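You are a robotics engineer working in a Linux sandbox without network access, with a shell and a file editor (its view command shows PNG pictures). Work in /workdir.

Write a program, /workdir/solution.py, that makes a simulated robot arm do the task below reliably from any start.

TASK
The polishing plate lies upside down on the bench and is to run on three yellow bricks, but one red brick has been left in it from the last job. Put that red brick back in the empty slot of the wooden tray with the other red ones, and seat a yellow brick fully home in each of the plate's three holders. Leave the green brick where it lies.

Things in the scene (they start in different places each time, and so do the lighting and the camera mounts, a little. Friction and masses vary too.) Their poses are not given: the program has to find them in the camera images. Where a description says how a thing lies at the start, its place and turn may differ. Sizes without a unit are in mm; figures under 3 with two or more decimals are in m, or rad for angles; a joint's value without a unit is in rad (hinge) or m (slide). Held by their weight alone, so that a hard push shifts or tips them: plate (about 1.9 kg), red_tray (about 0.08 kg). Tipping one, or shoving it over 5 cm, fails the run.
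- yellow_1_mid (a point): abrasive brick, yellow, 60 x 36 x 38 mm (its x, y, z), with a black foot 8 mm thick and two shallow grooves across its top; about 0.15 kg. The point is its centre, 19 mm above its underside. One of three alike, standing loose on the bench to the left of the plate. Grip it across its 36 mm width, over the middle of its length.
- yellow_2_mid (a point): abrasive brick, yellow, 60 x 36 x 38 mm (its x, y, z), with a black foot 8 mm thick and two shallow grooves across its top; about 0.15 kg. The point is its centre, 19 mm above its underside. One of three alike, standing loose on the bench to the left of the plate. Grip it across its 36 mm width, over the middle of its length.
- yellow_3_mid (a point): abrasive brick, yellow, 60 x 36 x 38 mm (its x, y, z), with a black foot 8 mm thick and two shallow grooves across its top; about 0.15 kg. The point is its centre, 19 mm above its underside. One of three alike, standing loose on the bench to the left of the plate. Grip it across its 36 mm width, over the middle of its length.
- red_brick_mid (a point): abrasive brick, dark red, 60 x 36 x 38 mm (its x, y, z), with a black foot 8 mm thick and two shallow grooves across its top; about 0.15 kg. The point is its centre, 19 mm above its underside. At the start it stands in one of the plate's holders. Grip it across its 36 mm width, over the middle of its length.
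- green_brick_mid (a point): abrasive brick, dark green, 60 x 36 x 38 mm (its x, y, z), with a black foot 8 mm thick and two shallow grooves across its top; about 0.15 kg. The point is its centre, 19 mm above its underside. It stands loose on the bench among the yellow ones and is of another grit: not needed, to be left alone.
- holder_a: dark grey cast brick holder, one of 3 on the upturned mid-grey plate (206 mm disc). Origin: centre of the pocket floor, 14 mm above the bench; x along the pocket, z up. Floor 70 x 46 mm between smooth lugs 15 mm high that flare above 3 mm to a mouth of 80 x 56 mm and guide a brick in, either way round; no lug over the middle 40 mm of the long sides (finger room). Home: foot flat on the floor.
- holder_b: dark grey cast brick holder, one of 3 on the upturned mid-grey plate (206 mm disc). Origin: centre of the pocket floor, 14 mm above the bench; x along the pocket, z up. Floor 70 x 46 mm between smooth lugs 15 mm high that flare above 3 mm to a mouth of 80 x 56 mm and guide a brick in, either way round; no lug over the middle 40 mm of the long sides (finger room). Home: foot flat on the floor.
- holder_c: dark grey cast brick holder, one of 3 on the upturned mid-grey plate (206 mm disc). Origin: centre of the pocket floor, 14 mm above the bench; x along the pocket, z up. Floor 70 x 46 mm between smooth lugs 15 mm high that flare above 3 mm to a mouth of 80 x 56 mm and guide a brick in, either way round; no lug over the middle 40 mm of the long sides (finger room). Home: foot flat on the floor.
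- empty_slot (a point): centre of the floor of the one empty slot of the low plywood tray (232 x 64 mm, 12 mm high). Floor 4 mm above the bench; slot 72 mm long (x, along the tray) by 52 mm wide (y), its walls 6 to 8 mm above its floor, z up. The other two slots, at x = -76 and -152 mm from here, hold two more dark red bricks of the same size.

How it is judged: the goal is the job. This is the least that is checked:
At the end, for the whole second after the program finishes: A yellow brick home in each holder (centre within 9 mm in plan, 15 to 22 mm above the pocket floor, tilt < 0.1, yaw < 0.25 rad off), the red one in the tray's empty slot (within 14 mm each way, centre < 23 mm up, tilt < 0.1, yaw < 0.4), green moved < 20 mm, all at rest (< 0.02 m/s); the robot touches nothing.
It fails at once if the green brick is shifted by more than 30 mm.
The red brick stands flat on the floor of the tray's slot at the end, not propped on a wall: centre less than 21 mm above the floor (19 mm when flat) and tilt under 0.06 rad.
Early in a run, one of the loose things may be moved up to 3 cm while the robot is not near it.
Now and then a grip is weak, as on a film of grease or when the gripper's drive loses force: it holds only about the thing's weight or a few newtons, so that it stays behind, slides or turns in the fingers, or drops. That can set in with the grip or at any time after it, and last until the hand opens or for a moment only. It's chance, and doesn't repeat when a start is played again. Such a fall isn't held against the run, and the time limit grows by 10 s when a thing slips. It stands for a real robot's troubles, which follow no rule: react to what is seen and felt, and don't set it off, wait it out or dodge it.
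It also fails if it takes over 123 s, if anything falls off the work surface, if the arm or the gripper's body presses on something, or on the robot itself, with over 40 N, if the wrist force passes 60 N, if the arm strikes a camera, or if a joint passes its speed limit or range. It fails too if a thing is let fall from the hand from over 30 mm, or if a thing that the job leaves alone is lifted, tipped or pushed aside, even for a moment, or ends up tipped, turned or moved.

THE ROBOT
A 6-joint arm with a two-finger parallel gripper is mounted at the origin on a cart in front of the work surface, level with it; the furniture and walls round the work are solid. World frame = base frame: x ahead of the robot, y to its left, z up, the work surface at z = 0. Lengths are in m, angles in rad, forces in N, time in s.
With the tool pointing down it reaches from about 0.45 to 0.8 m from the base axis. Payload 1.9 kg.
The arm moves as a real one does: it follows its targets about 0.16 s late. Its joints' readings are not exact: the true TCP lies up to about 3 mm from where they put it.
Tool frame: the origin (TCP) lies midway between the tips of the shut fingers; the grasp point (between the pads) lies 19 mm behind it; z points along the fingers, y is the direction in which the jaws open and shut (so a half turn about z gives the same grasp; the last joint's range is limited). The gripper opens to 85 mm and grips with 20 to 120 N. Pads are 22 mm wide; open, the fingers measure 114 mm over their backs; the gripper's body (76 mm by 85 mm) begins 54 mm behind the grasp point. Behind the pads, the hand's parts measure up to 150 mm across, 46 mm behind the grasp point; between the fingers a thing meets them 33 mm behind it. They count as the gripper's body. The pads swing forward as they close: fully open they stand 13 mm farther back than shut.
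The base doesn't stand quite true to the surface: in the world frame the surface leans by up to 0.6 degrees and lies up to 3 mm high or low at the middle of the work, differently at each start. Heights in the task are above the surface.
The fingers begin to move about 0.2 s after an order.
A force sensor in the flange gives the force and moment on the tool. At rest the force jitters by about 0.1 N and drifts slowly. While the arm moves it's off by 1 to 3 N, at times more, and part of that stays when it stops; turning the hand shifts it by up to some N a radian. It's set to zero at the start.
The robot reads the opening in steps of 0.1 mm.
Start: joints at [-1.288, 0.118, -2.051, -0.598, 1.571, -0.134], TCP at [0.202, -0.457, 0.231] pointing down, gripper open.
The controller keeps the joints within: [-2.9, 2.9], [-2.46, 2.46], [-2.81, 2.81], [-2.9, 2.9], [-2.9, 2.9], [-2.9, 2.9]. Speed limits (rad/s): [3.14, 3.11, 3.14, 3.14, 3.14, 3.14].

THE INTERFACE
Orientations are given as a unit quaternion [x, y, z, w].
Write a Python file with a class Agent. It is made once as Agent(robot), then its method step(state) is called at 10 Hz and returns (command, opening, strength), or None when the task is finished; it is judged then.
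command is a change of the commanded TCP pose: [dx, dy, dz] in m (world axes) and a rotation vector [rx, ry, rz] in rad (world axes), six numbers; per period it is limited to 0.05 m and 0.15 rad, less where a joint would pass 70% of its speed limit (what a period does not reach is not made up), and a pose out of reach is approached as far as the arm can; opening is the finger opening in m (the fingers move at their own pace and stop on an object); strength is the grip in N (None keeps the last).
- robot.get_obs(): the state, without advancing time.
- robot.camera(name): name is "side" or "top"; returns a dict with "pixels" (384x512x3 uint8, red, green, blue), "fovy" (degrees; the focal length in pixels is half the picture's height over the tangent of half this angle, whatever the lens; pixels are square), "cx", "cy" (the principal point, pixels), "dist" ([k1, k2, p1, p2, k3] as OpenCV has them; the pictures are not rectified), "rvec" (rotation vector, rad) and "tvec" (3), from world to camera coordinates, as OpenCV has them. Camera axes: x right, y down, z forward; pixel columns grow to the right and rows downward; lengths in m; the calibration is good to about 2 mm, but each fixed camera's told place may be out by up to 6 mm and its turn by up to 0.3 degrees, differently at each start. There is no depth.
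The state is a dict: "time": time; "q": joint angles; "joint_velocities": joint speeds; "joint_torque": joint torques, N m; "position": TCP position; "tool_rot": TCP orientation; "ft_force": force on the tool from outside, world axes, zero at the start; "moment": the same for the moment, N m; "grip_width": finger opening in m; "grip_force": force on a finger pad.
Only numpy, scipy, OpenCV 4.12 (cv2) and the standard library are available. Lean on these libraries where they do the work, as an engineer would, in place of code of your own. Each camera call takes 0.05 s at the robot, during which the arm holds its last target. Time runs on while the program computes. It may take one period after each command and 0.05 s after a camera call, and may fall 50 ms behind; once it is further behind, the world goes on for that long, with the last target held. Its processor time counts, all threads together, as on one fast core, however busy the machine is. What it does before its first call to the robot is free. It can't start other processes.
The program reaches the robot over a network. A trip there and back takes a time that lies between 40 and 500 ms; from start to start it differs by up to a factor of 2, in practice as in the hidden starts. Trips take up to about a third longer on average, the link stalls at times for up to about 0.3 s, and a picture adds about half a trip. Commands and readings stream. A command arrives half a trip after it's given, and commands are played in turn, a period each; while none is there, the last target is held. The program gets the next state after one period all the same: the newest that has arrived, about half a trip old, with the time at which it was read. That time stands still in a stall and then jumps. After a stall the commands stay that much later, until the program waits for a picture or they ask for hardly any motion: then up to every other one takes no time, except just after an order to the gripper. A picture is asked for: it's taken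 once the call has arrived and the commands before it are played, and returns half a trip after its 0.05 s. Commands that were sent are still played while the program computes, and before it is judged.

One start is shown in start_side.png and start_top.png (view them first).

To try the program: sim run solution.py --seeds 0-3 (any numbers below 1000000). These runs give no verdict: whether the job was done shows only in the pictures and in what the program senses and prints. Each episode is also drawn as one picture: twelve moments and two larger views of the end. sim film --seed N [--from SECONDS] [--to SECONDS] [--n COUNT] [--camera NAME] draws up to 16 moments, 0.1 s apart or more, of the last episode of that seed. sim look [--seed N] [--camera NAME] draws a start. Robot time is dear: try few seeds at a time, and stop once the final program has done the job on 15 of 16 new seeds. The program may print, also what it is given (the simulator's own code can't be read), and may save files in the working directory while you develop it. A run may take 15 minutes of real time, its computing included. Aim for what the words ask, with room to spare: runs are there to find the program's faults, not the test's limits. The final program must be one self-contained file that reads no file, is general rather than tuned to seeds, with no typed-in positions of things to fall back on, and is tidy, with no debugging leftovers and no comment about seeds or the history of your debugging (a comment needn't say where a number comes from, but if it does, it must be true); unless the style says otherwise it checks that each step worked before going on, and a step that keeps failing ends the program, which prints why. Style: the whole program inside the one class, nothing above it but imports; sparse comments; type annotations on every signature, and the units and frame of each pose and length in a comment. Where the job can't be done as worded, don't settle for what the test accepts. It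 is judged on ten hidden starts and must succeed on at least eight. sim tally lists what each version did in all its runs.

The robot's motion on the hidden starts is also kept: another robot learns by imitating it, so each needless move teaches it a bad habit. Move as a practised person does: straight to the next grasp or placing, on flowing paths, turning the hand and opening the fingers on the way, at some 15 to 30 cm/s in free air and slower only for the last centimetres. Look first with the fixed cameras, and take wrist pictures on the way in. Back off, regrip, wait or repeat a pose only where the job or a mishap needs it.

View /workdir/start_side.png

View /workdir/start_top.png

```bash
cd /workdir; ls -la; sim --help; sim run --help; sim look --help; sim film --help; nproc; python3 -V
```

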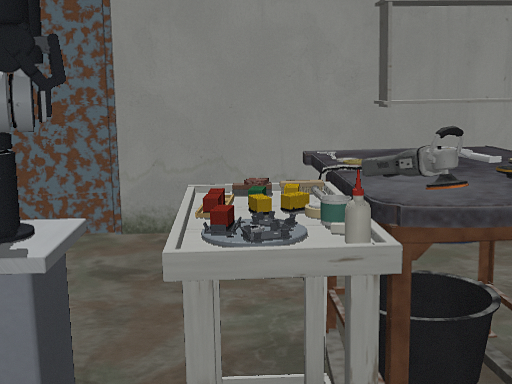

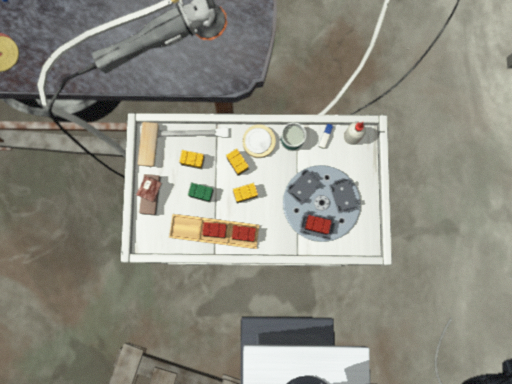

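```text
total 604
drwxr-xr-x  3 agent agent   4096 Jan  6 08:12 .
drwxr-xr-x 23 root  root    4096 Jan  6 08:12 ..
drwxr-xr-x  2 agent agent   4096 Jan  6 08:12 pics
-rw-r--r--  1 agent agent 287139 Jan  1  1970 start_side.png
-rw-r--r--  1 agent agent 311726 Jan  1  1970 start_top.png
usage: sim [-h] {run,look,film,tally} ...

positional arguments:
  {run,look,film,tally}

options:
  -h, --help            show this help message and exit
usage: sim run [-h] [--seeds SEEDS] [--film] program

positional arguments:
  program

options:
  -h, --help     show this help message and exit
  --seeds SEEDS
  --film
usage: sim look [-h] [--seed SEED] [--camera CAMERA]

options:
  -h, --help       show this help message and exit
  --seed SEED
  --camera CAMERA
usage: sim film [-h] [--seed SEED] [--from START] [--to STOP] [--n N]
                [--camera CAMERA]

options:
  -h, --help       show this help message and exit
  --seed SEED
  --from START
  --to STOP
  --n N
  --camera CAMERA
4
Python 3.13.15
```

```bash
cd /workdir; mkdir -p data; cat > grab.py <<'E'
import numpy as np, pickle, time, os
class Agent:
    def __init__(s, robot):
        s.r=robot
        o=robot.get_obs()
        t=[robot.camera('top'),robot.camera('side'),robot.camera('top')]
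        n=len(os.listdir('data'))
        pickle.dump((o,t),open('data/g_%d.pkl'%time.time_ns(),'wb'))
        print(o, robot.get_obs()['time'])
        for c in t[:2]: print({k:v for k,v in c.items() if k!='pixels'})
    def step(s,st):
        print(st['time']); return None
E
sim run grab.py --seeds 0-3; ls data pics; sim look --seed 1; python3 -c "import cv2,scipy,numpy;print(cv2.__version__,scipy.__version__,numpy.__version__)"; python3 -c "import matplotlib"
```

```text
seed 0: ran (1.92 s)
  peaks (forces smoothed over 0.04 s; joint_speed as a share of its limit): {'wrist_N': 0.01, 'joint_speed': 0.0}
  printed:
    {'time': 0.0, 'q': array([-1.28801476,  0.1181915 , -2.05135735, -0.59755363,  1.5707999 ,
           -0.1340433 ]), 'joint_velocities': array([ 0.00019185, -0.00025193, -0.0008105 , -0.00011704, -0.0004758 ,
            0.00015169]), 'joint_torque': array([-2.67136144e-02, -1.83735533e+01,  1.51945092e+01, -4.42412833e+00,
           -5.98157738e-03,  1.23977084e-02]), 'position': array([ 0.20236077, -0.45695379,  0.23080078]), 'tool_rot': array([ 8.38110588e-01, -5.45500030e-01, -4.53029073e-04, -3.92558729e-04]), 'ft_force': array([0., 0., 0.]), 'moment': array([-4.81820628e-05, -6.77937016e-04,  4.10091151e-04]), 'grip_force': 0.0, 'grip_width': 0.085347} 0.5667
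    {'fovy': 40.50560867740344, 'cx': 247.0928767427009, 'cy': 195.54597848472412, 'dist': array([0.04173506, 0.        , 0.        , 0.        , 0.        ]), 'rvec': array([ 2.1349431 , -2.12997656,  0.1750944 ]), 'tvec': array([0.15218051, 0.54855015, 1.28010582])}
    {'fovy': 35.74028041179068, 'cx': 254.49218113859007, 'cy': 183.26886462615406, 'dist': array([-0.03711585,  0.        ,  0.        ,  0.        ,  0.        ]), 'rvec': array([ 1.70829067, -0.07403794,  0.02959776]), 'tvec': array([-0.51779547,  0.09602377,  1.1581685 ])}
    0.5667
seed 1: ran (1.92 s)
  peaks (forces smoothed over 0.04 s; joint_speed as a share of its limit): {'wrist_N': 0.02, 'joint_speed': 0.0}
  printed:
    {'time': 0.0, 'q': array([-1.28800235,  0.11821215, -2.05138482, -0.59757371,  1.57080339,
           -0.13398982]), 'joint_velocities': array([-0.00011848,  0.00010034, -0.00047547, -0.00039136,  0.00095521,
            0.00048932]), 'joint_torque': array([  0.17446483, -18.49052115,  15.18043113,  -4.41633427,
             0.03679999,   0.02888941]), 'position': array([ 0.20236529, -0.4569445 ,  0.23078239]), 'tool_rot': array([ 8.38099378e-01, -5.45517237e-01, -4.62527197e-04, -4.03016580e-04]), 'ft_force': array([0., 0., 0.]), 'moment': array([0.00785768, 0.00523815, 0.00296086]), 'grip_force': 0.0, 'grip_width': 0.085347} 0.55
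    {'fovy': 40.50560867740344, 'cx': 247.0928767427009, 'cy': 195.54597848472412, 'dist': array([0.04173506, 0.        , 0.        , 0.        , 0.        ]), 'rvec': array([ 2.13408542, -2.17453661,  0.15177848]), 'tvec': array([0.14625968, 0.51335457, 1.29180007])}
    {'fovy': 35.74028041179068, 'cx': 254.49218113859007, 'cy': 183.26886462615406, 'dist': array([-0.03711585,  0.        ,  0.        ,  0.        ,  0.        ]), 'rvec': array([ 1.74910083, -0.06050505,  0.02155867]), 'tvec': array([-0.522133  ,  0.07604728,  1.165395  ])}
    0.55
seed 2: ran (1.89 s)
  peaks (forces smoothed over 0.04 s; joint_speed as a share of its limit): {'wrist_N': 0.02, 'joint_speed': 0.0}
  printed:
    {'time': 0.0, 'q': array([-1.28796554,  0.11821031, -2.05136568, -0.59755554,  1.57078431,
           -0.13397383]), 'joint_velocities': array([-3.66005734e-04, -4.29122062e-04, -5.73653867e-05, -1.73035644e-04,
            2.83110911e-04, -6.19825141e-04]), 'joint_torque': array([-7.26118310e-02, -1.84252855e+01,  1.84171280e+01, -4.42565018e+00,
           -5.31435631e-03, -2.23379326e-02]), 'position': array([ 0.20237897, -0.45694152,  0.2307881 ]), 'tool_rot': array([ 8.38105061e-01, -5.45508507e-01, -4.67696430e-04, -3.94858281e-04]), 'ft_force': array([0., 0., 0.]), 'moment': array([-0.00012062,  0.00114155,  0.00086083]), 'grip_force': 0.0, 'grip_width': 0.085347} 0.5417
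    {'fovy': 40.50560867740344, 'cx': 247.0928767427009, 'cy': 195.54597848472412, 'dist': array([0.04173506, 0.        , 0.        , 0.        , 0.        ]), 'rvec': array([ 2.09745424, -2.16194818,  0.16291558]), 'tvec': array([0.15728382, 0.52747897, 1.30372766])}
    {'fovy': 35.74028041179068, 'cx': 254.49218113859007, 'cy': 183.26886462615406, 'dist': array([-0.03711585,  0.        ,  0.        ,  0.        ,  0.        ]), 'rvec': array([ 1.70980635, -0.06132107,  0.03008648]), 'tvec': array([-0.53239861,  0.10358093,  1.16298129])}
    0.5417
seed 3: ran (1.84 s)
  peaks (forces smoothed over 0.04 s; joint_speed as a share of its limit): {'wrist_N': 0.01, 'joint_speed': 0.0}
  printed:
    {'time': 0.0, 'q': array([-1.28798075,  0.11820985, -2.05139282, -0.59755838,  1.57083501,
           -0.13400043]), 'joint_velocities': array([-2.00891886e-04,  2.77295837e-04,  5.73583571e-05,  7.90134220e-04,
           -1.54718268e-04, -1.95188512e-04]), 'joint_torque': array([-1.89311939e-01, -1.86010566e+01,  1.51437527e+01, -4.38468421e+00,
            3.43222218e-03, -4.50444894e-03]), 'position': array([ 0.20238015, -0.45693196,  0.23077664]), 'tool_rot': array([ 8.38108153e-01, -5.45503744e-01, -4.60176433e-04, -4.21853515e-04]), 'ft_force': array([0., 0., 0.]), 'moment': array([-0.00618591,  0.00096888,  0.00471568]), 'grip_force': 0.0, 'grip_width': 0.085347} 0.5
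    {'fovy': 40.50560867740344, 'cx': 247.0928767427009, 'cy': 195.54597848472412, 'dist': array([0.04173506, 0.        , 0.        , 0.        , 0.        ]), 'rvec': array([ 2.12114862, -2.14874259,  0.16423739]), 'tvec': array([0.147722  , 0.52662075, 1.2976877 ])}
    {'fovy': 35.74028041179068, 'cx': 254.49218113859007, 'cy': 183.26886462615406, 'dist': array([-0.03711585,  0.        ,  0.        ,  0.        ,  0.        ]), 'rvec': array([ 1.73642553, -0.03120088,  0.08297901]), 'tvec': array([-0.5318895 ,  0.04608523,  1.15829694])}
    0.5
4 run
data:
g_1799223256925177792.pkl
g_1799223257010546479.pkl
g_1799223257096338097.pkl
g_1799223257164248668.pkl

pics:
picture: /workdir/pics/look_1.png
4.12.0 1.16.1 2.3.5
Traceback (most recent call last):
  File "<string>", line 1, in <module>
    import matplotlib
ModuleNotFoundError: No module named 'matplotlib'
```

```bash
cd /workdir; cat > v.py <<'E'
import pickle,glob,cv2,numpy as np
fs=sorted(glob.glob('data/g_*'))
T=[];S=[]
for f in fs:
    o,t=pickle.load(open(f,'rb'))
    T.append(cv2.resize(t[0]['pixels'][100:280,110:410,::-1],None,fx=3,fy=3,interpolation=cv2.INTER_CUBIC))
    S.append(cv2.resize(t[1]['pixels'][140:290,140:420,::-1],None,fx=3,fy=3,interpolation=cv2.INTER_CUBIC))
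    for c in t[:2]:
        R=cv2.Rodrigues(c['rvec'])[0]; print(-R.T@c['tvec'],R[2])
    print(np.std(t[0]['pixels'].astype(float)-t[2]['pixels']))
cv2.imwrite('pics/t.png',np.vstack([np.hstack(T[:2]),np.hstack(T[2:4])]))
cv2.imwrite('pics/s.png',np.vstack([np.hstack(S[:2]),np.hstack(S[2:4])]))
E
python3 v.py
```

View /workdir/pics/t.png

View /workdir/pics/s.png

View /workdir/pics/look_1.png

```text
[0.31065582 0.12833403 1.37466411] [ 0.16415584  0.00957276 -0.98638797]
[ 0.46929947 -1.16644789  0.25663221] [ 0.05550971  0.98865638 -0.13956086]
2.8632238463795017
[0.3147421  0.13350965 1.36611023] [ 0.15945269  0.00551575 -0.98719016]
[ 0.4441443  -1.16783661  0.25607729] [ 0.07332043  0.98365747 -0.1644448 ]
2.8683106839982084
[0.32726166 0.14855388 1.35409329] [ 0.16656946  0.00369716 -0.98602279]
[ 0.44713844 -1.16595015  0.24354557] [ 0.06256323  0.98837559 -0.13856242]
2.8280161579134173
[0.33796157 0.14613779 1.34836862] [ 0.13426428 -0.00719568 -0.99091943]
[ 0.46693393 -1.15943333  0.27246766] [ 0.04851987  0.98277147 -0.17834256]
2.8603059891996985
```

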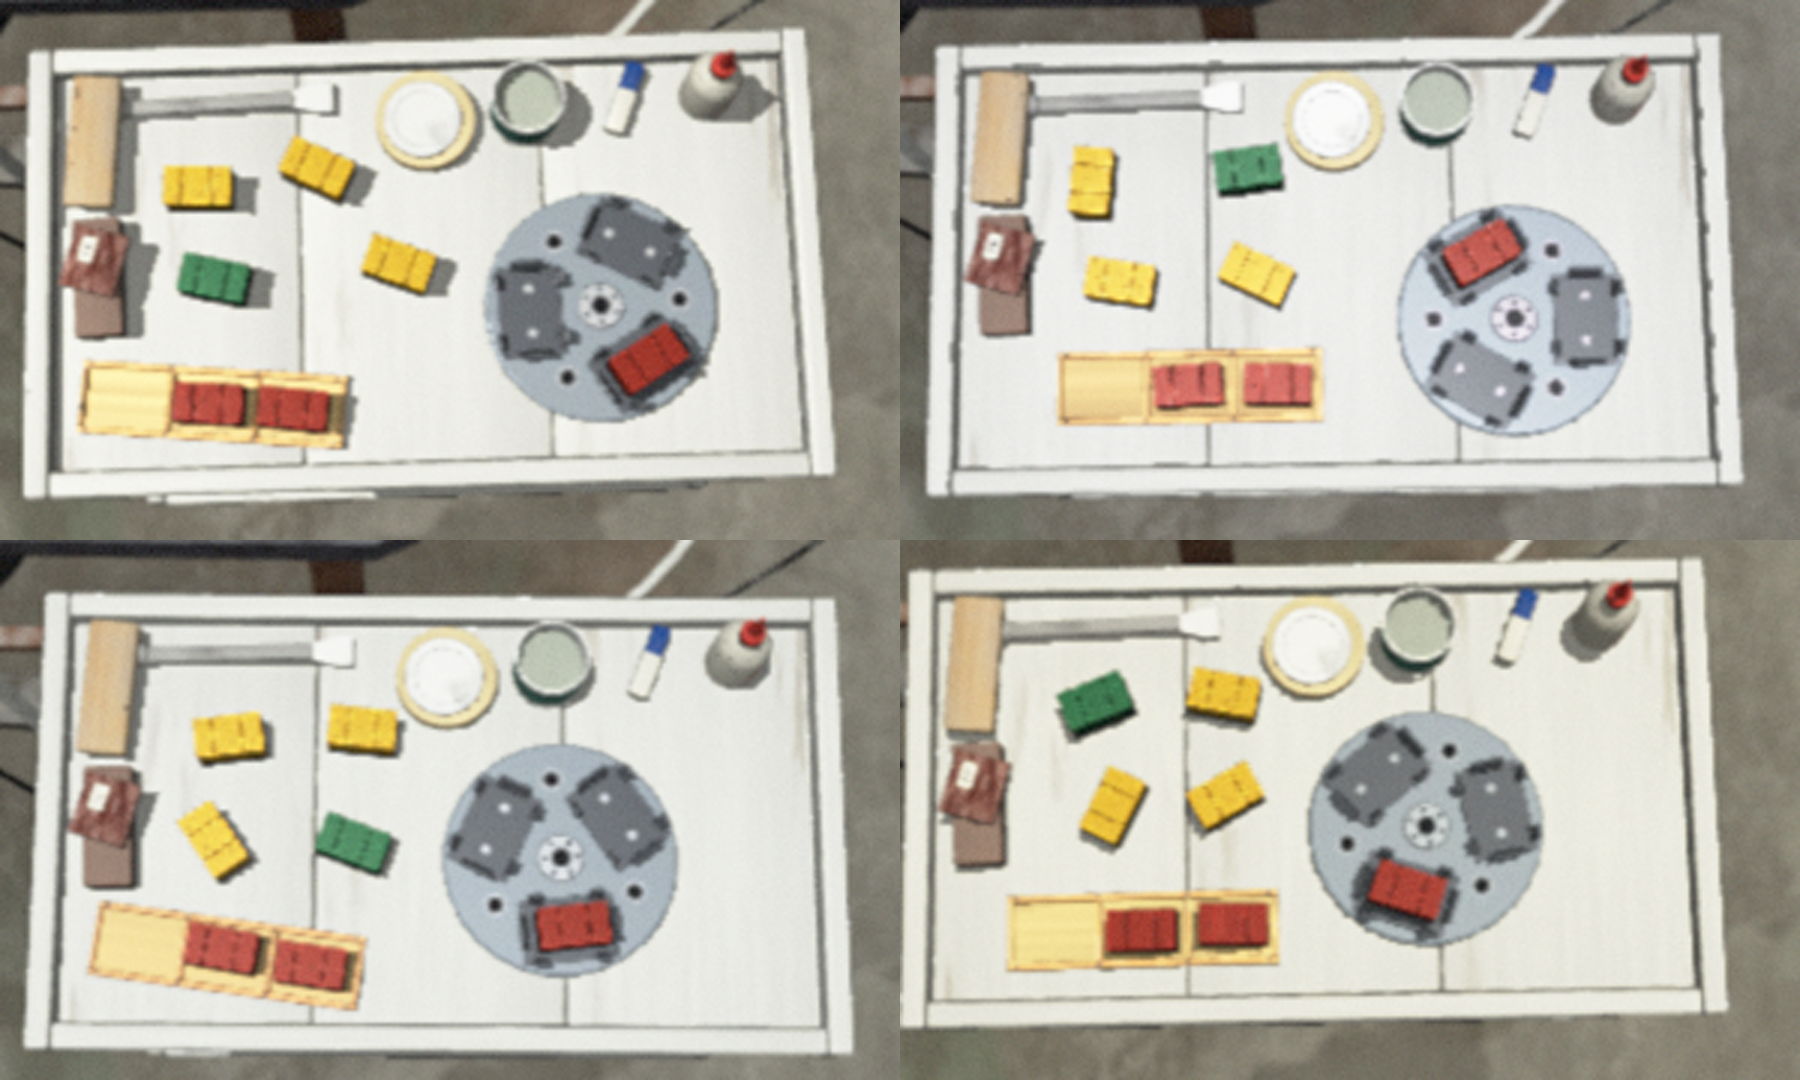

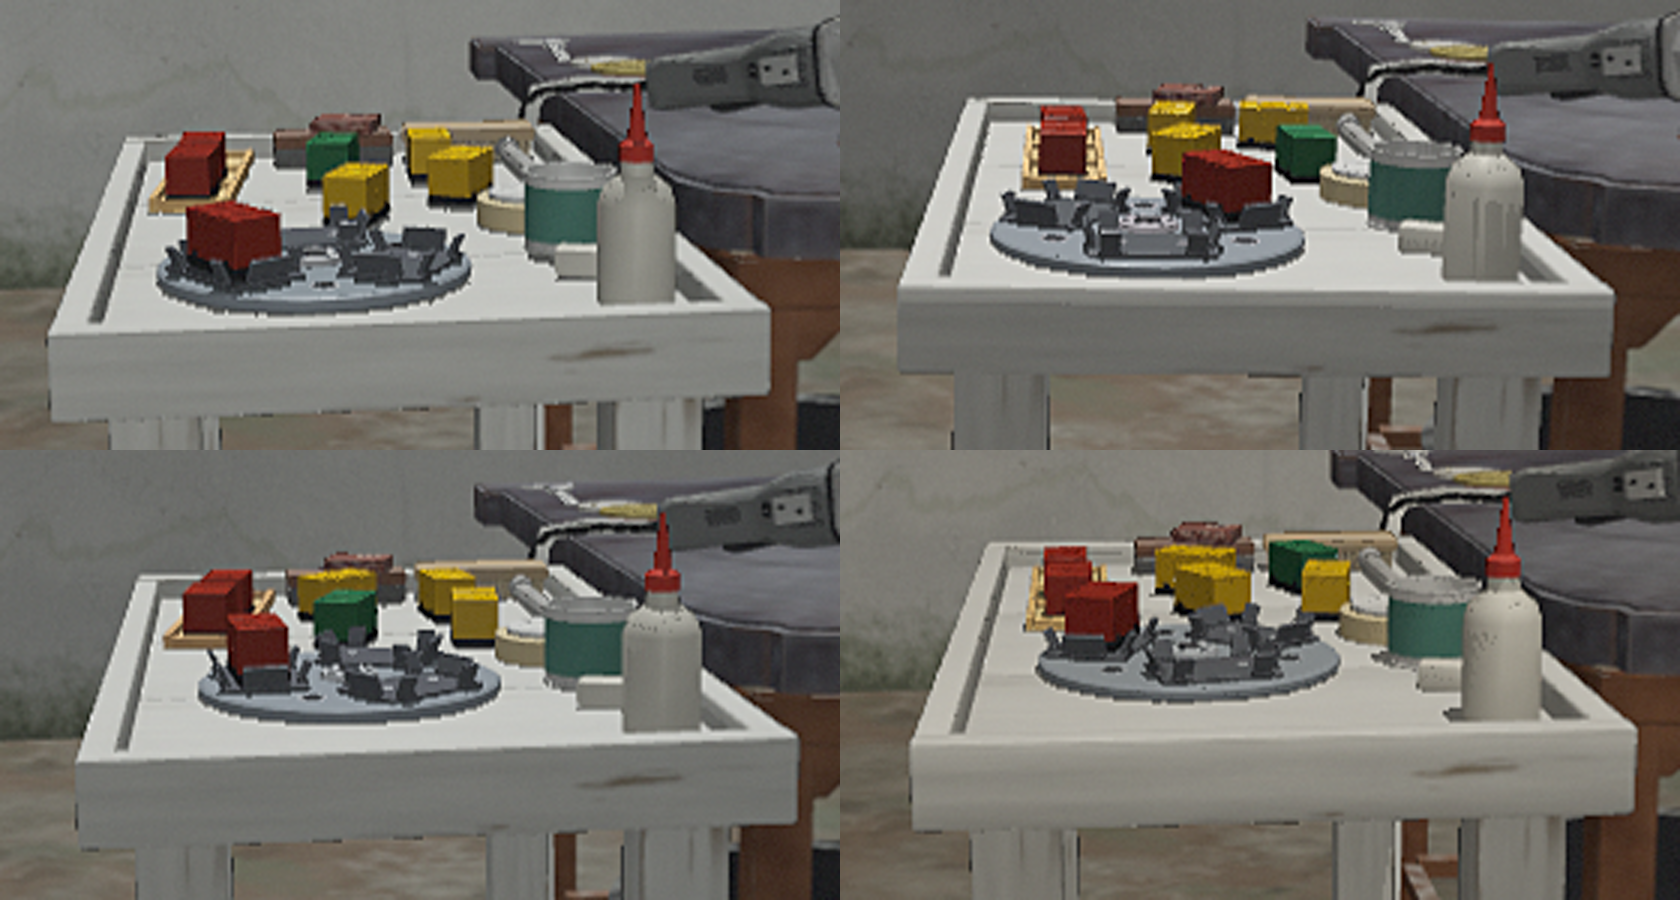

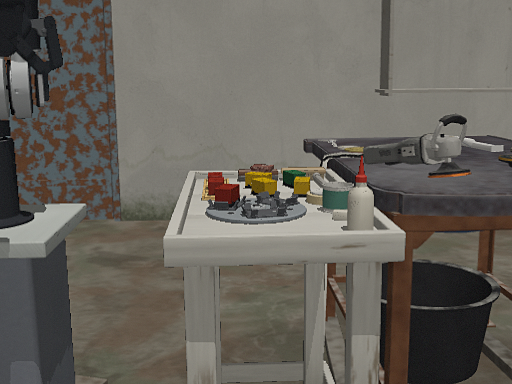

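```bash
cd /workdir; cat > ex.py <<'E'
import numpy as np, pickle, time
from scipy.spatial.transform import Rotation as Ro
class Agent:
    def __init__(s, robot):
        s.r=robot; s.st=robot.get_obs(); s.p=s.st['position'].copy(); s.R=Ro.from_quat(s.st['tool_rot']); s.log=[]; s.pics=[]; s.g=s.run(); s.o=.066
    def snap(s):
        s.pics.append((s.r.camera('top'),s.r.camera('side'),s.r.get_obs()))
    def go(s,p,yaw):
        R=Ro.from_euler('z',yaw)*Ro.from_euler('x',np.pi)
        d=np.array(p)-s.p; w=(R*s.R.inv()).as_rotvec()
        n=int(max(np.linalg.norm(d)/.018,np.linalg.norm(w)/.08,4))
        u=np.linspace(0,1,n+1); u=u*u*(3-2*u)
        for k in np.diff(u): yield np.r_[d*k,w*k]
        s.p=np.array(p); s.R=R
        for i in range(5): yield np.zeros(6)
    def run(s):
        s.snap()
        for p,y in [((.42,-.2,.13),-1.2),((.52,-.05,.10),-1.57),((.52,-.05,.10),-.7),((.58,-.05,.10),0),((.58,-.05,.1),.8),((.46,.3,.10),1.57),((.62,.22,.10),1.0)]:
            yield from s.go(p,y); s.snap()
            print(np.round(s.st['position']-s.p,4),s.st['q'].round(3),s.st['ft_force'].round(2))
        pickle.dump((s.pics,s.log),open('data/e_%d.pkl'%time.time_ns(),'wb'))
    def step(s,st):
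        s.st=st
        c=next(s.g,None)
        if c is None: return None
        s.log.append((st,c))
        return c,s.o,40
E
sim run ex.py --seeds 0; cat > v2.py <<'E'
import pickle,glob,cv2,numpy as np
P,L=pickle.load(open(sorted(glob.glob('data/e_*'))[-1],'rb'))
for k,n in enumerate(['t','s']):
    I=[p[k]['pixels'][:,:,::-1] for p in P]
    cv2.imwrite('pics/%s.png'%n,np.vstack([np.hstack(I[:4]),np.hstack(I[4:8])]))
E
python3 v2.py; ls pics
```

View /workdir/pics/t.png

View /workdir/pics/s.png

```text
seed 0: ran (16.58 s)
  peaks (forces smoothed over 0.04 s; joint_speed as a share of its limit): {'wrist_N': 0.95, 'joint_speed': 0.4}
  printed:
    [-0.0003 -0.0003  0.0008] [-0.589  0.289 -2.331 -1.051  1.571  0.611] [ 0.06 -0.29 -0.42]
    [ 0.0002 -0.0008  0.0011] [-0.225  0.485 -2.162 -1.078  1.57   1.345] [ 1.92 -1.12  0.11]
    [ 0.     -0.0002  0.0004] [-0.224  0.486 -2.161 -1.076  1.57   0.478] [-3.07 -0.04  0.18]
    [-0.0002 -0.0007  0.0006] [-0.202  0.585 -1.944 -0.961  1.57  -0.2  ] [-6.93 -2.51  0.17]
    [ 0.0001 -0.0001  0.0004] [-0.201  0.586 -1.942 -0.958  1.572 -1.   ] [-8.02 -7.43  0.21]
    [ 0.0002 -0.0007  0.0006] [ 0.454  0.529 -2.066 -1.025  1.572 -1.115] [ -4.33 -11.96   0.18]
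    [-0.0007  0.0008  0.0006] [ 0.24   0.725 -1.64  -0.795  1.572 -0.762] [-7.42 -8.22 -0.03]
seed 0 drawn, picture: /workdir/pics/film_5_0.png
1 run
film_5_0.png
look_1.png
s.png
t.png
```

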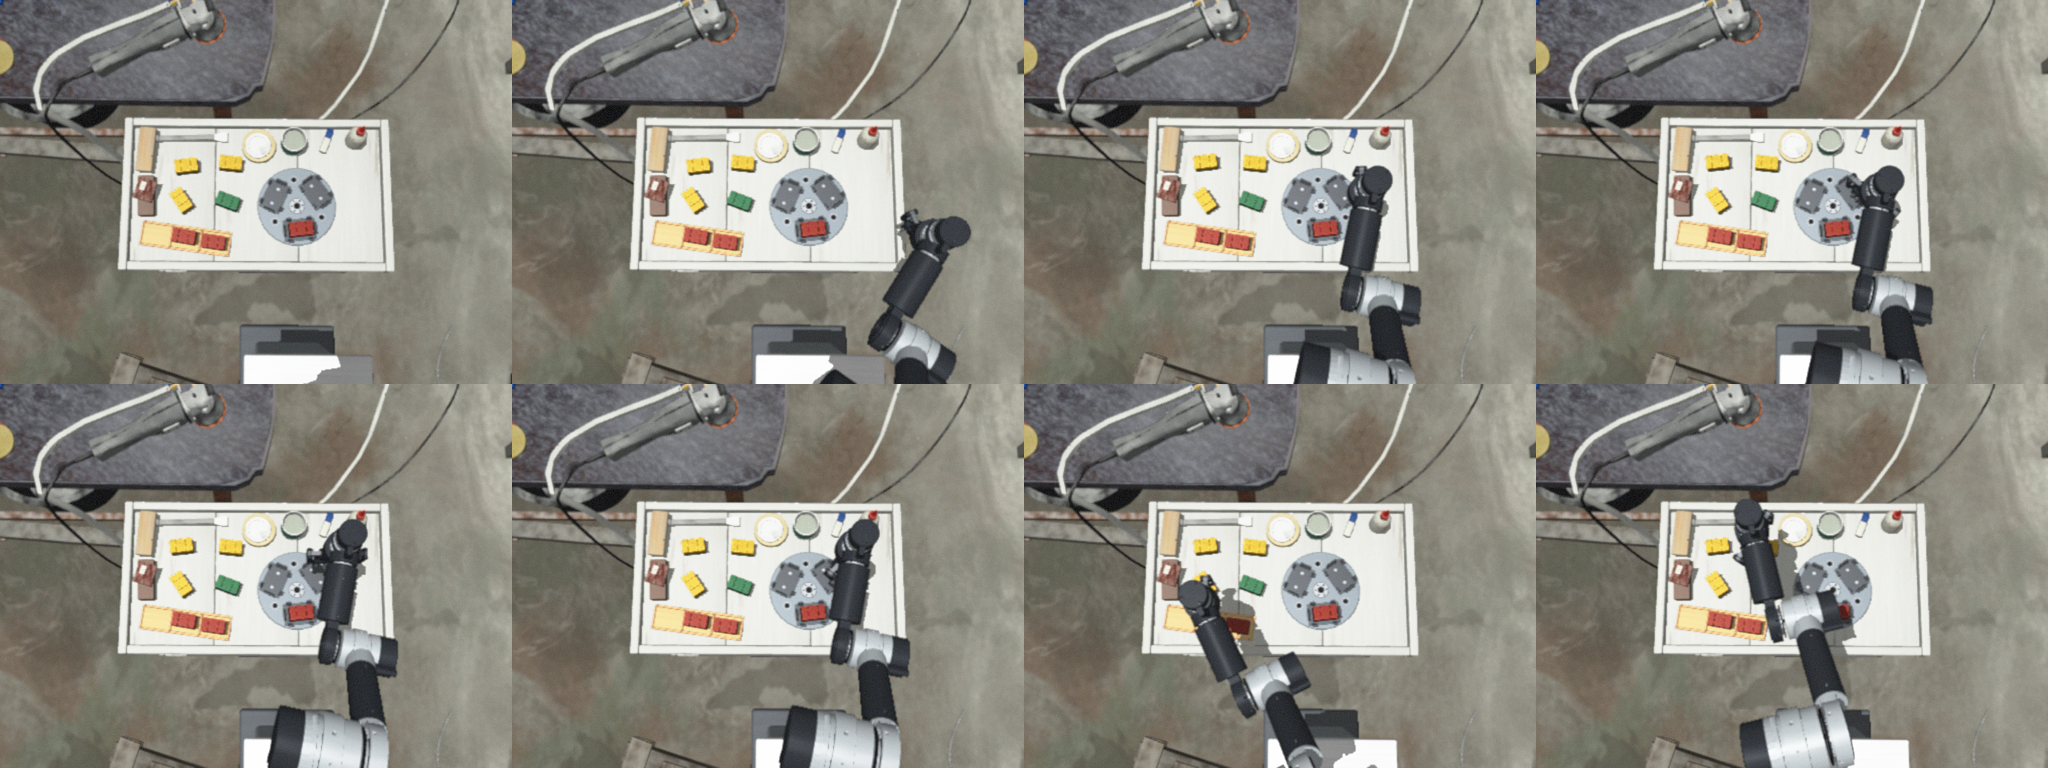

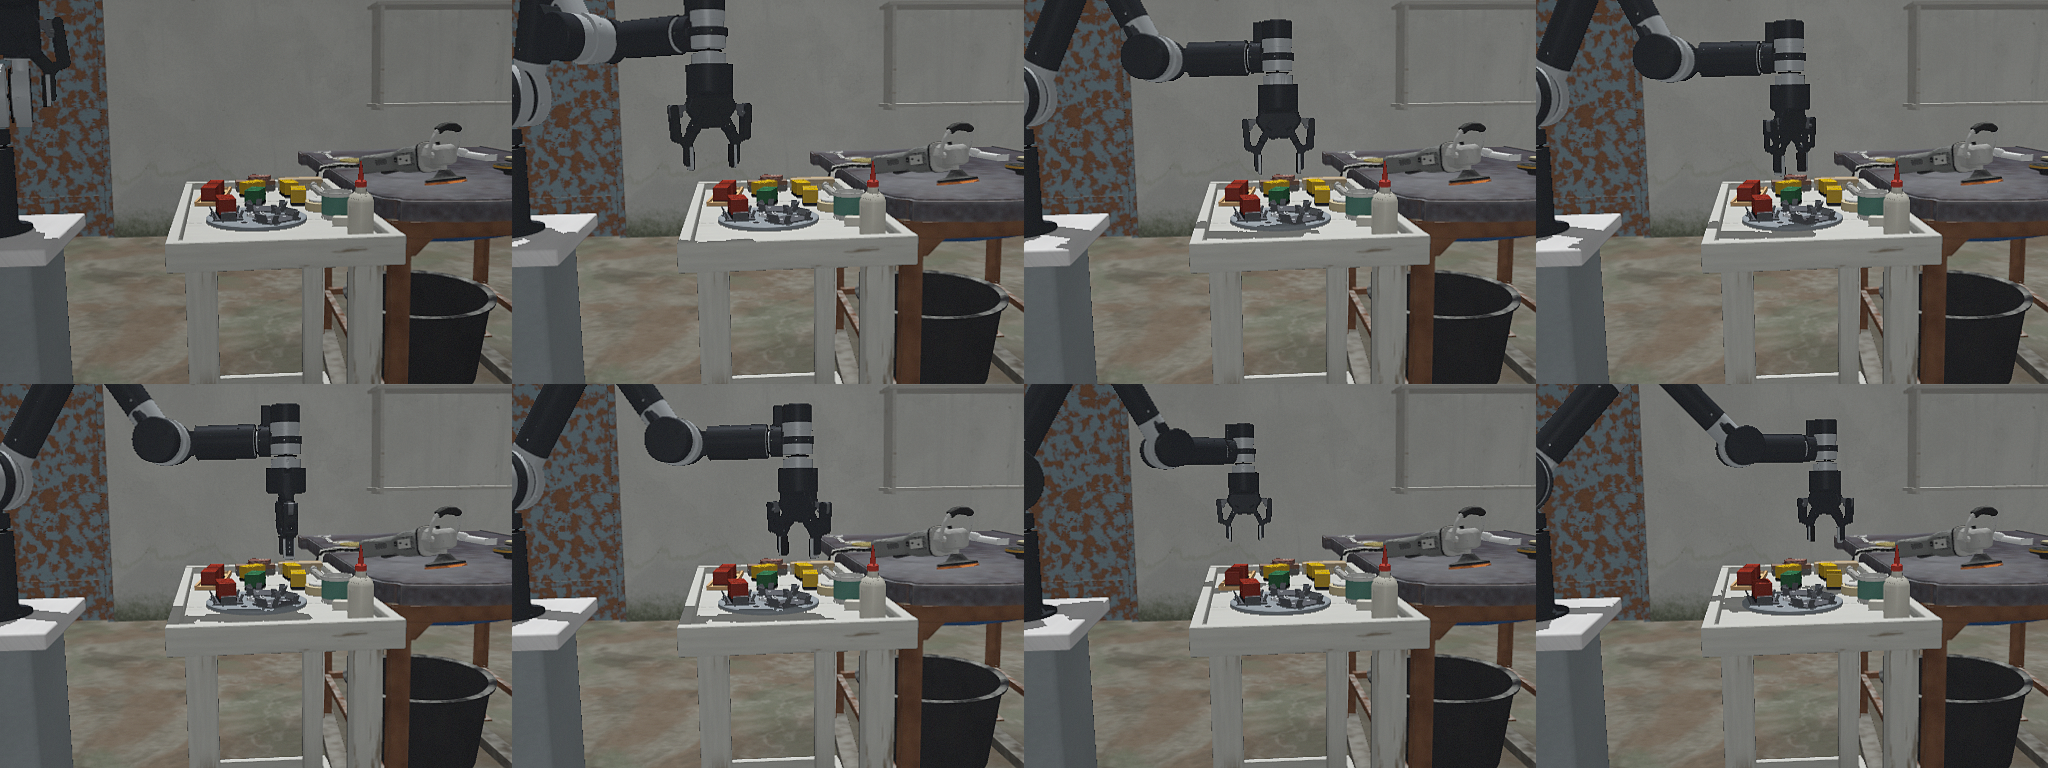

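```bash
cd /workdir; cat > v2.py <<'E'
import pickle,glob,cv2,numpy as np
P,L=pickle.load(open(sorted(glob.glob('data/e_*'))[-1],'rb'))
def proj(c,p):
    f=192/np.tan(np.radians(c['fovy'])/2);K=np.array([[f,0,c['cx']],[0,f,c['cy']],[0,0,1]])
    return cv2.projectPoints(np.array(p,float).reshape(-1,3),c['rvec'],c['tvec'],K,c['dist'])[0].reshape(-1,2)
for k,n in enumerate(['t','s']):
    I=[]
    for p in P[1:7]+P[7:]:
        pos=p[2]['position']; c=p[k]
        h,z=(40,6) if k==0 else (80,3)
        u=proj(c,pos+[0,0,.25 if k==0 else .14])[0].round().astype(int)
        im=cv2.copyMakeBorder(c['pixels'][:,:,::-1],h,h,h,h,0)[u[1]:u[1]+2*h,u[0]:u[0]+2*h]
        im=(255*(im/255.)**.6).astype(np.uint8)
        im=cv2.resize(im,None,fx=z,fy=z,interpolation=cv2.INTER_CUBIC)
        for dz in [0,.1,.2,.25,.3]:
            v=(proj(c,pos+[0,0,dz])[0]-u+h+.5)*z-.5
            cv2.circle(im,tuple(v.round().astype(int)),2,(0,0,255),-1)
        I.append(im)
    I.append(I[0]*0)
    cv2.imwrite('pics/%s.png'%n,np.vstack([np.hstack(I[:4]),np.hstack(I[4:8])]))
for st,c in L[:50]: print(round(st['time'],3),st['position'].round(4),c[:3].round(4),st['ft_force'].round(2),round(st['grip_width'],4))
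E
python3 v2.py
```

View /workdir/pics/t.png

View /workdir/pics/s.png

```text
0.0 [ 0.2024 -0.457   0.2308] [ 0.0017  0.0021 -0.0008] [0. 0. 0.] 0.0853
0.483 [ 0.2024 -0.4569  0.2308] [ 0.005   0.0059 -0.0023] [ 0.04 -0.2  -0.23] 0.0853
0.575 [ 0.2024 -0.4569  0.2308] [ 0.0078  0.0093 -0.0036] [ 0.03  0.04 -0.2 ] 0.0853
0.675 [ 0.2028 -0.4563  0.2303] [ 0.0103  0.0122 -0.0048] [-0.98 -0.2   0.4 ] 0.0853
0.767 [ 0.2057 -0.4529  0.2285] [ 0.0124  0.0146 -0.0057] [-1.55 -0.71  0.82] 0.0754
0.883 [ 0.2124 -0.4448  0.2255] [ 0.0141  0.0167 -0.0065] [-1.08 -0.73 -0.3 ] 0.0661
0.975 [ 0.2193 -0.4373  0.2231] [ 0.0155  0.0182 -0.0072] [-1.33 -0.76 -0.12] 0.0661
1.083 [ 0.2304 -0.4246  0.2183] [ 0.0164  0.0194 -0.0076] [-0.72  0.31  0.43] 0.0661
1.175 [ 0.2418 -0.4114  0.2131] [ 0.017   0.02   -0.0079] [-0.32 -1.05  0.09] 0.0661
1.275 [ 0.2558 -0.395   0.2067] [ 0.0172  0.0203 -0.008 ] [-0.94 -0.46  0.18] 0.0661
1.383 [ 0.2725 -0.3755  0.1993] [ 0.017   0.02   -0.0079] [ 0.22  0.98 -0.14] 0.0661
1.458 [ 0.2848 -0.3614  0.195 ] [ 0.0164  0.0194 -0.0076] [-0.24 -0.58 -0.64] 0.0661
1.567 [ 0.3031 -0.3403  0.1877] [ 0.0155  0.0182 -0.0072] [-0.91 -0.17  0.09] 0.0661
1.675 [ 0.3214 -0.3186  0.1791] [ 0.0141  0.0167 -0.0065] [-0.43 -0.75 -0.02] 0.0661
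1.783 [ 0.3395 -0.2971  0.1707] [ 0.0124  0.0146 -0.0057] [-1.73  0.41 -0.41] 0.0661
1.875 [ 0.3542 -0.2796  0.1638] [ 0.0103  0.0122 -0.0048] [ 0.26 -0.21  0.  ] 0.0661
1.967 [ 0.3682 -0.263   0.1573] [ 0.0078  0.0093 -0.0036] [ 0.9  -0.75 -0.29] 0.0661
2.075 [ 0.3831 -0.245   0.1502] [ 0.005   0.0059 -0.0023] [ 0.04 -0.11 -0.34] 0.0661
2.175 [ 0.3949 -0.2302  0.1443] [ 0.0017  0.0021 -0.0008] [-0.69  0.04 -0.02] 0.0661
2.275 [ 0.4037 -0.2174  0.1385] [0. 0. 0.] [0.6  0.59 0.3 ] 0.0661
2.383 [ 0.411  -0.2073  0.1339] [0. 0. 0.] [-0.3  -0.03 -0.79] 0.0661
2.483 [ 0.4161 -0.2027  0.132 ] [0. 0. 0.] [ 0.   -0.16 -0.4 ] 0.0661
2.575 [ 0.4184 -0.2009  0.1311] [0. 0. 0.] [ 0.11 -0.18  0.06] 0.0661
2.683 [ 0.4194 -0.2004  0.1308] [0. 0. 0.] [ 0.01 -0.21 -0.22] 0.0661
2.775 [ 0.4197 -0.2003  0.1308] [ 0.0028  0.0042 -0.0008] [ 0.06 -0.29 -0.42] 0.0661
3.3 [ 0.4201 -0.2002  0.1305] [ 0.0076  0.0114 -0.0023] [ 0.16 -0.13 -0.19] 0.0661
3.4 [ 0.4205 -0.1997  0.1304] [ 0.0112  0.0168 -0.0034] [-0.36 -0.57  0.17] 0.0661
3.508 [ 0.423  -0.1961  0.1298] [ 0.0136  0.0204 -0.0041] [ 0.08 -0.41 -0.54] 0.0661
3.6 [ 0.4281 -0.1887  0.1284] [ 0.0148  0.0222 -0.0044] [-0.82 -0.85 -0.97] 0.0661
3.708 [ 0.4373 -0.1751  0.1256] [ 0.0148  0.0222 -0.0044] [ 0.04 -1.64  0.01] 0.0661
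3.808 [ 0.4484 -0.1588  0.1223] [ 0.0136  0.0204 -0.0041] [ 0.88 -1.14 -0.56] 0.0661
3.908 [ 0.4618 -0.1391  0.1183] [ 0.0112  0.0168 -0.0034] [ 1.68 -0.54 -0.69] 0.0661
3.983 [ 0.4724 -0.1231  0.1151] [ 0.0076  0.0114 -0.0023] [ 0.27 -0.41  0.83] 0.0661
4.1 [ 0.4887 -0.0987  0.1101] [ 0.0028  0.0042 -0.0008] [ 1.98 -1.35 -0.12] 0.0661
4.2 [ 0.5013 -0.0799  0.1066] [0. 0. 0.] [ 2.76 -1.34  0.7 ] 0.0661
4.308 [ 0.5121 -0.0643  0.1039] [0. 0. 0.] [ 2.43 -0.43 -0.71] 0.0661
4.408 [ 0.518  -0.0556  0.1026] [0. 0. 0.] [ 1.96  0.09 -0.05] 0.0661
4.492 [ 0.5197 -0.0523  0.1017] [0. 0. 0.] [ 2.36 -0.56 -0.23] 0.0661
4.592 [ 0.5201 -0.051   0.1012] [0. 0. 0.] [ 2.4  -1.1  -0.19] 0.0661
4.7 [ 0.5202 -0.0508  0.1011] [0. 0. 0.] [ 1.92 -1.12  0.11] 0.0661
5.217 [ 0.5201 -0.0503  0.1006] [0. 0. 0.] [ 2.05 -1.38  0.17] 0.0661
5.317 [ 0.5201 -0.0502  0.1005] [0. 0. 0.] [ 1.97 -1.36 -0.11] 0.0661
5.4 [ 0.5201 -0.0502  0.1005] [0. 0. 0.] [ 1.79 -0.79 -0.51] 0.0661
5.508 [ 0.5201 -0.0502  0.1005] [0. 0. 0.] [ 1.69 -1.44  0.22] 0.0661
5.592 [ 0.5201 -0.0503  0.1005] [0. 0. 0.] [ 0.74 -0.42  0.38] 0.0661
5.708 [ 0.5201 -0.0502  0.1005] [0. 0. 0.] [ 1.42 -1.35  0.61] 0.0661
5.808 [ 0.5201 -0.0502  0.1004] [0. 0. 0.] [ 0.56 -0.17  0.26] 0.0661
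5.892 [ 0.5201 -0.0502  0.1005] [0. 0. 0.] [-0.49 -1.09  0.68] 0.0661
6.0 [ 0.5201 -0.0502  0.1004] [0. 0. 0.] [-0.42  0.51  0.54] 0.0661
6.117 [ 0.5201 -0.0502  0.1004] [0. 0. 0.] [-2.17  0.07  0.01] 0.0661
```

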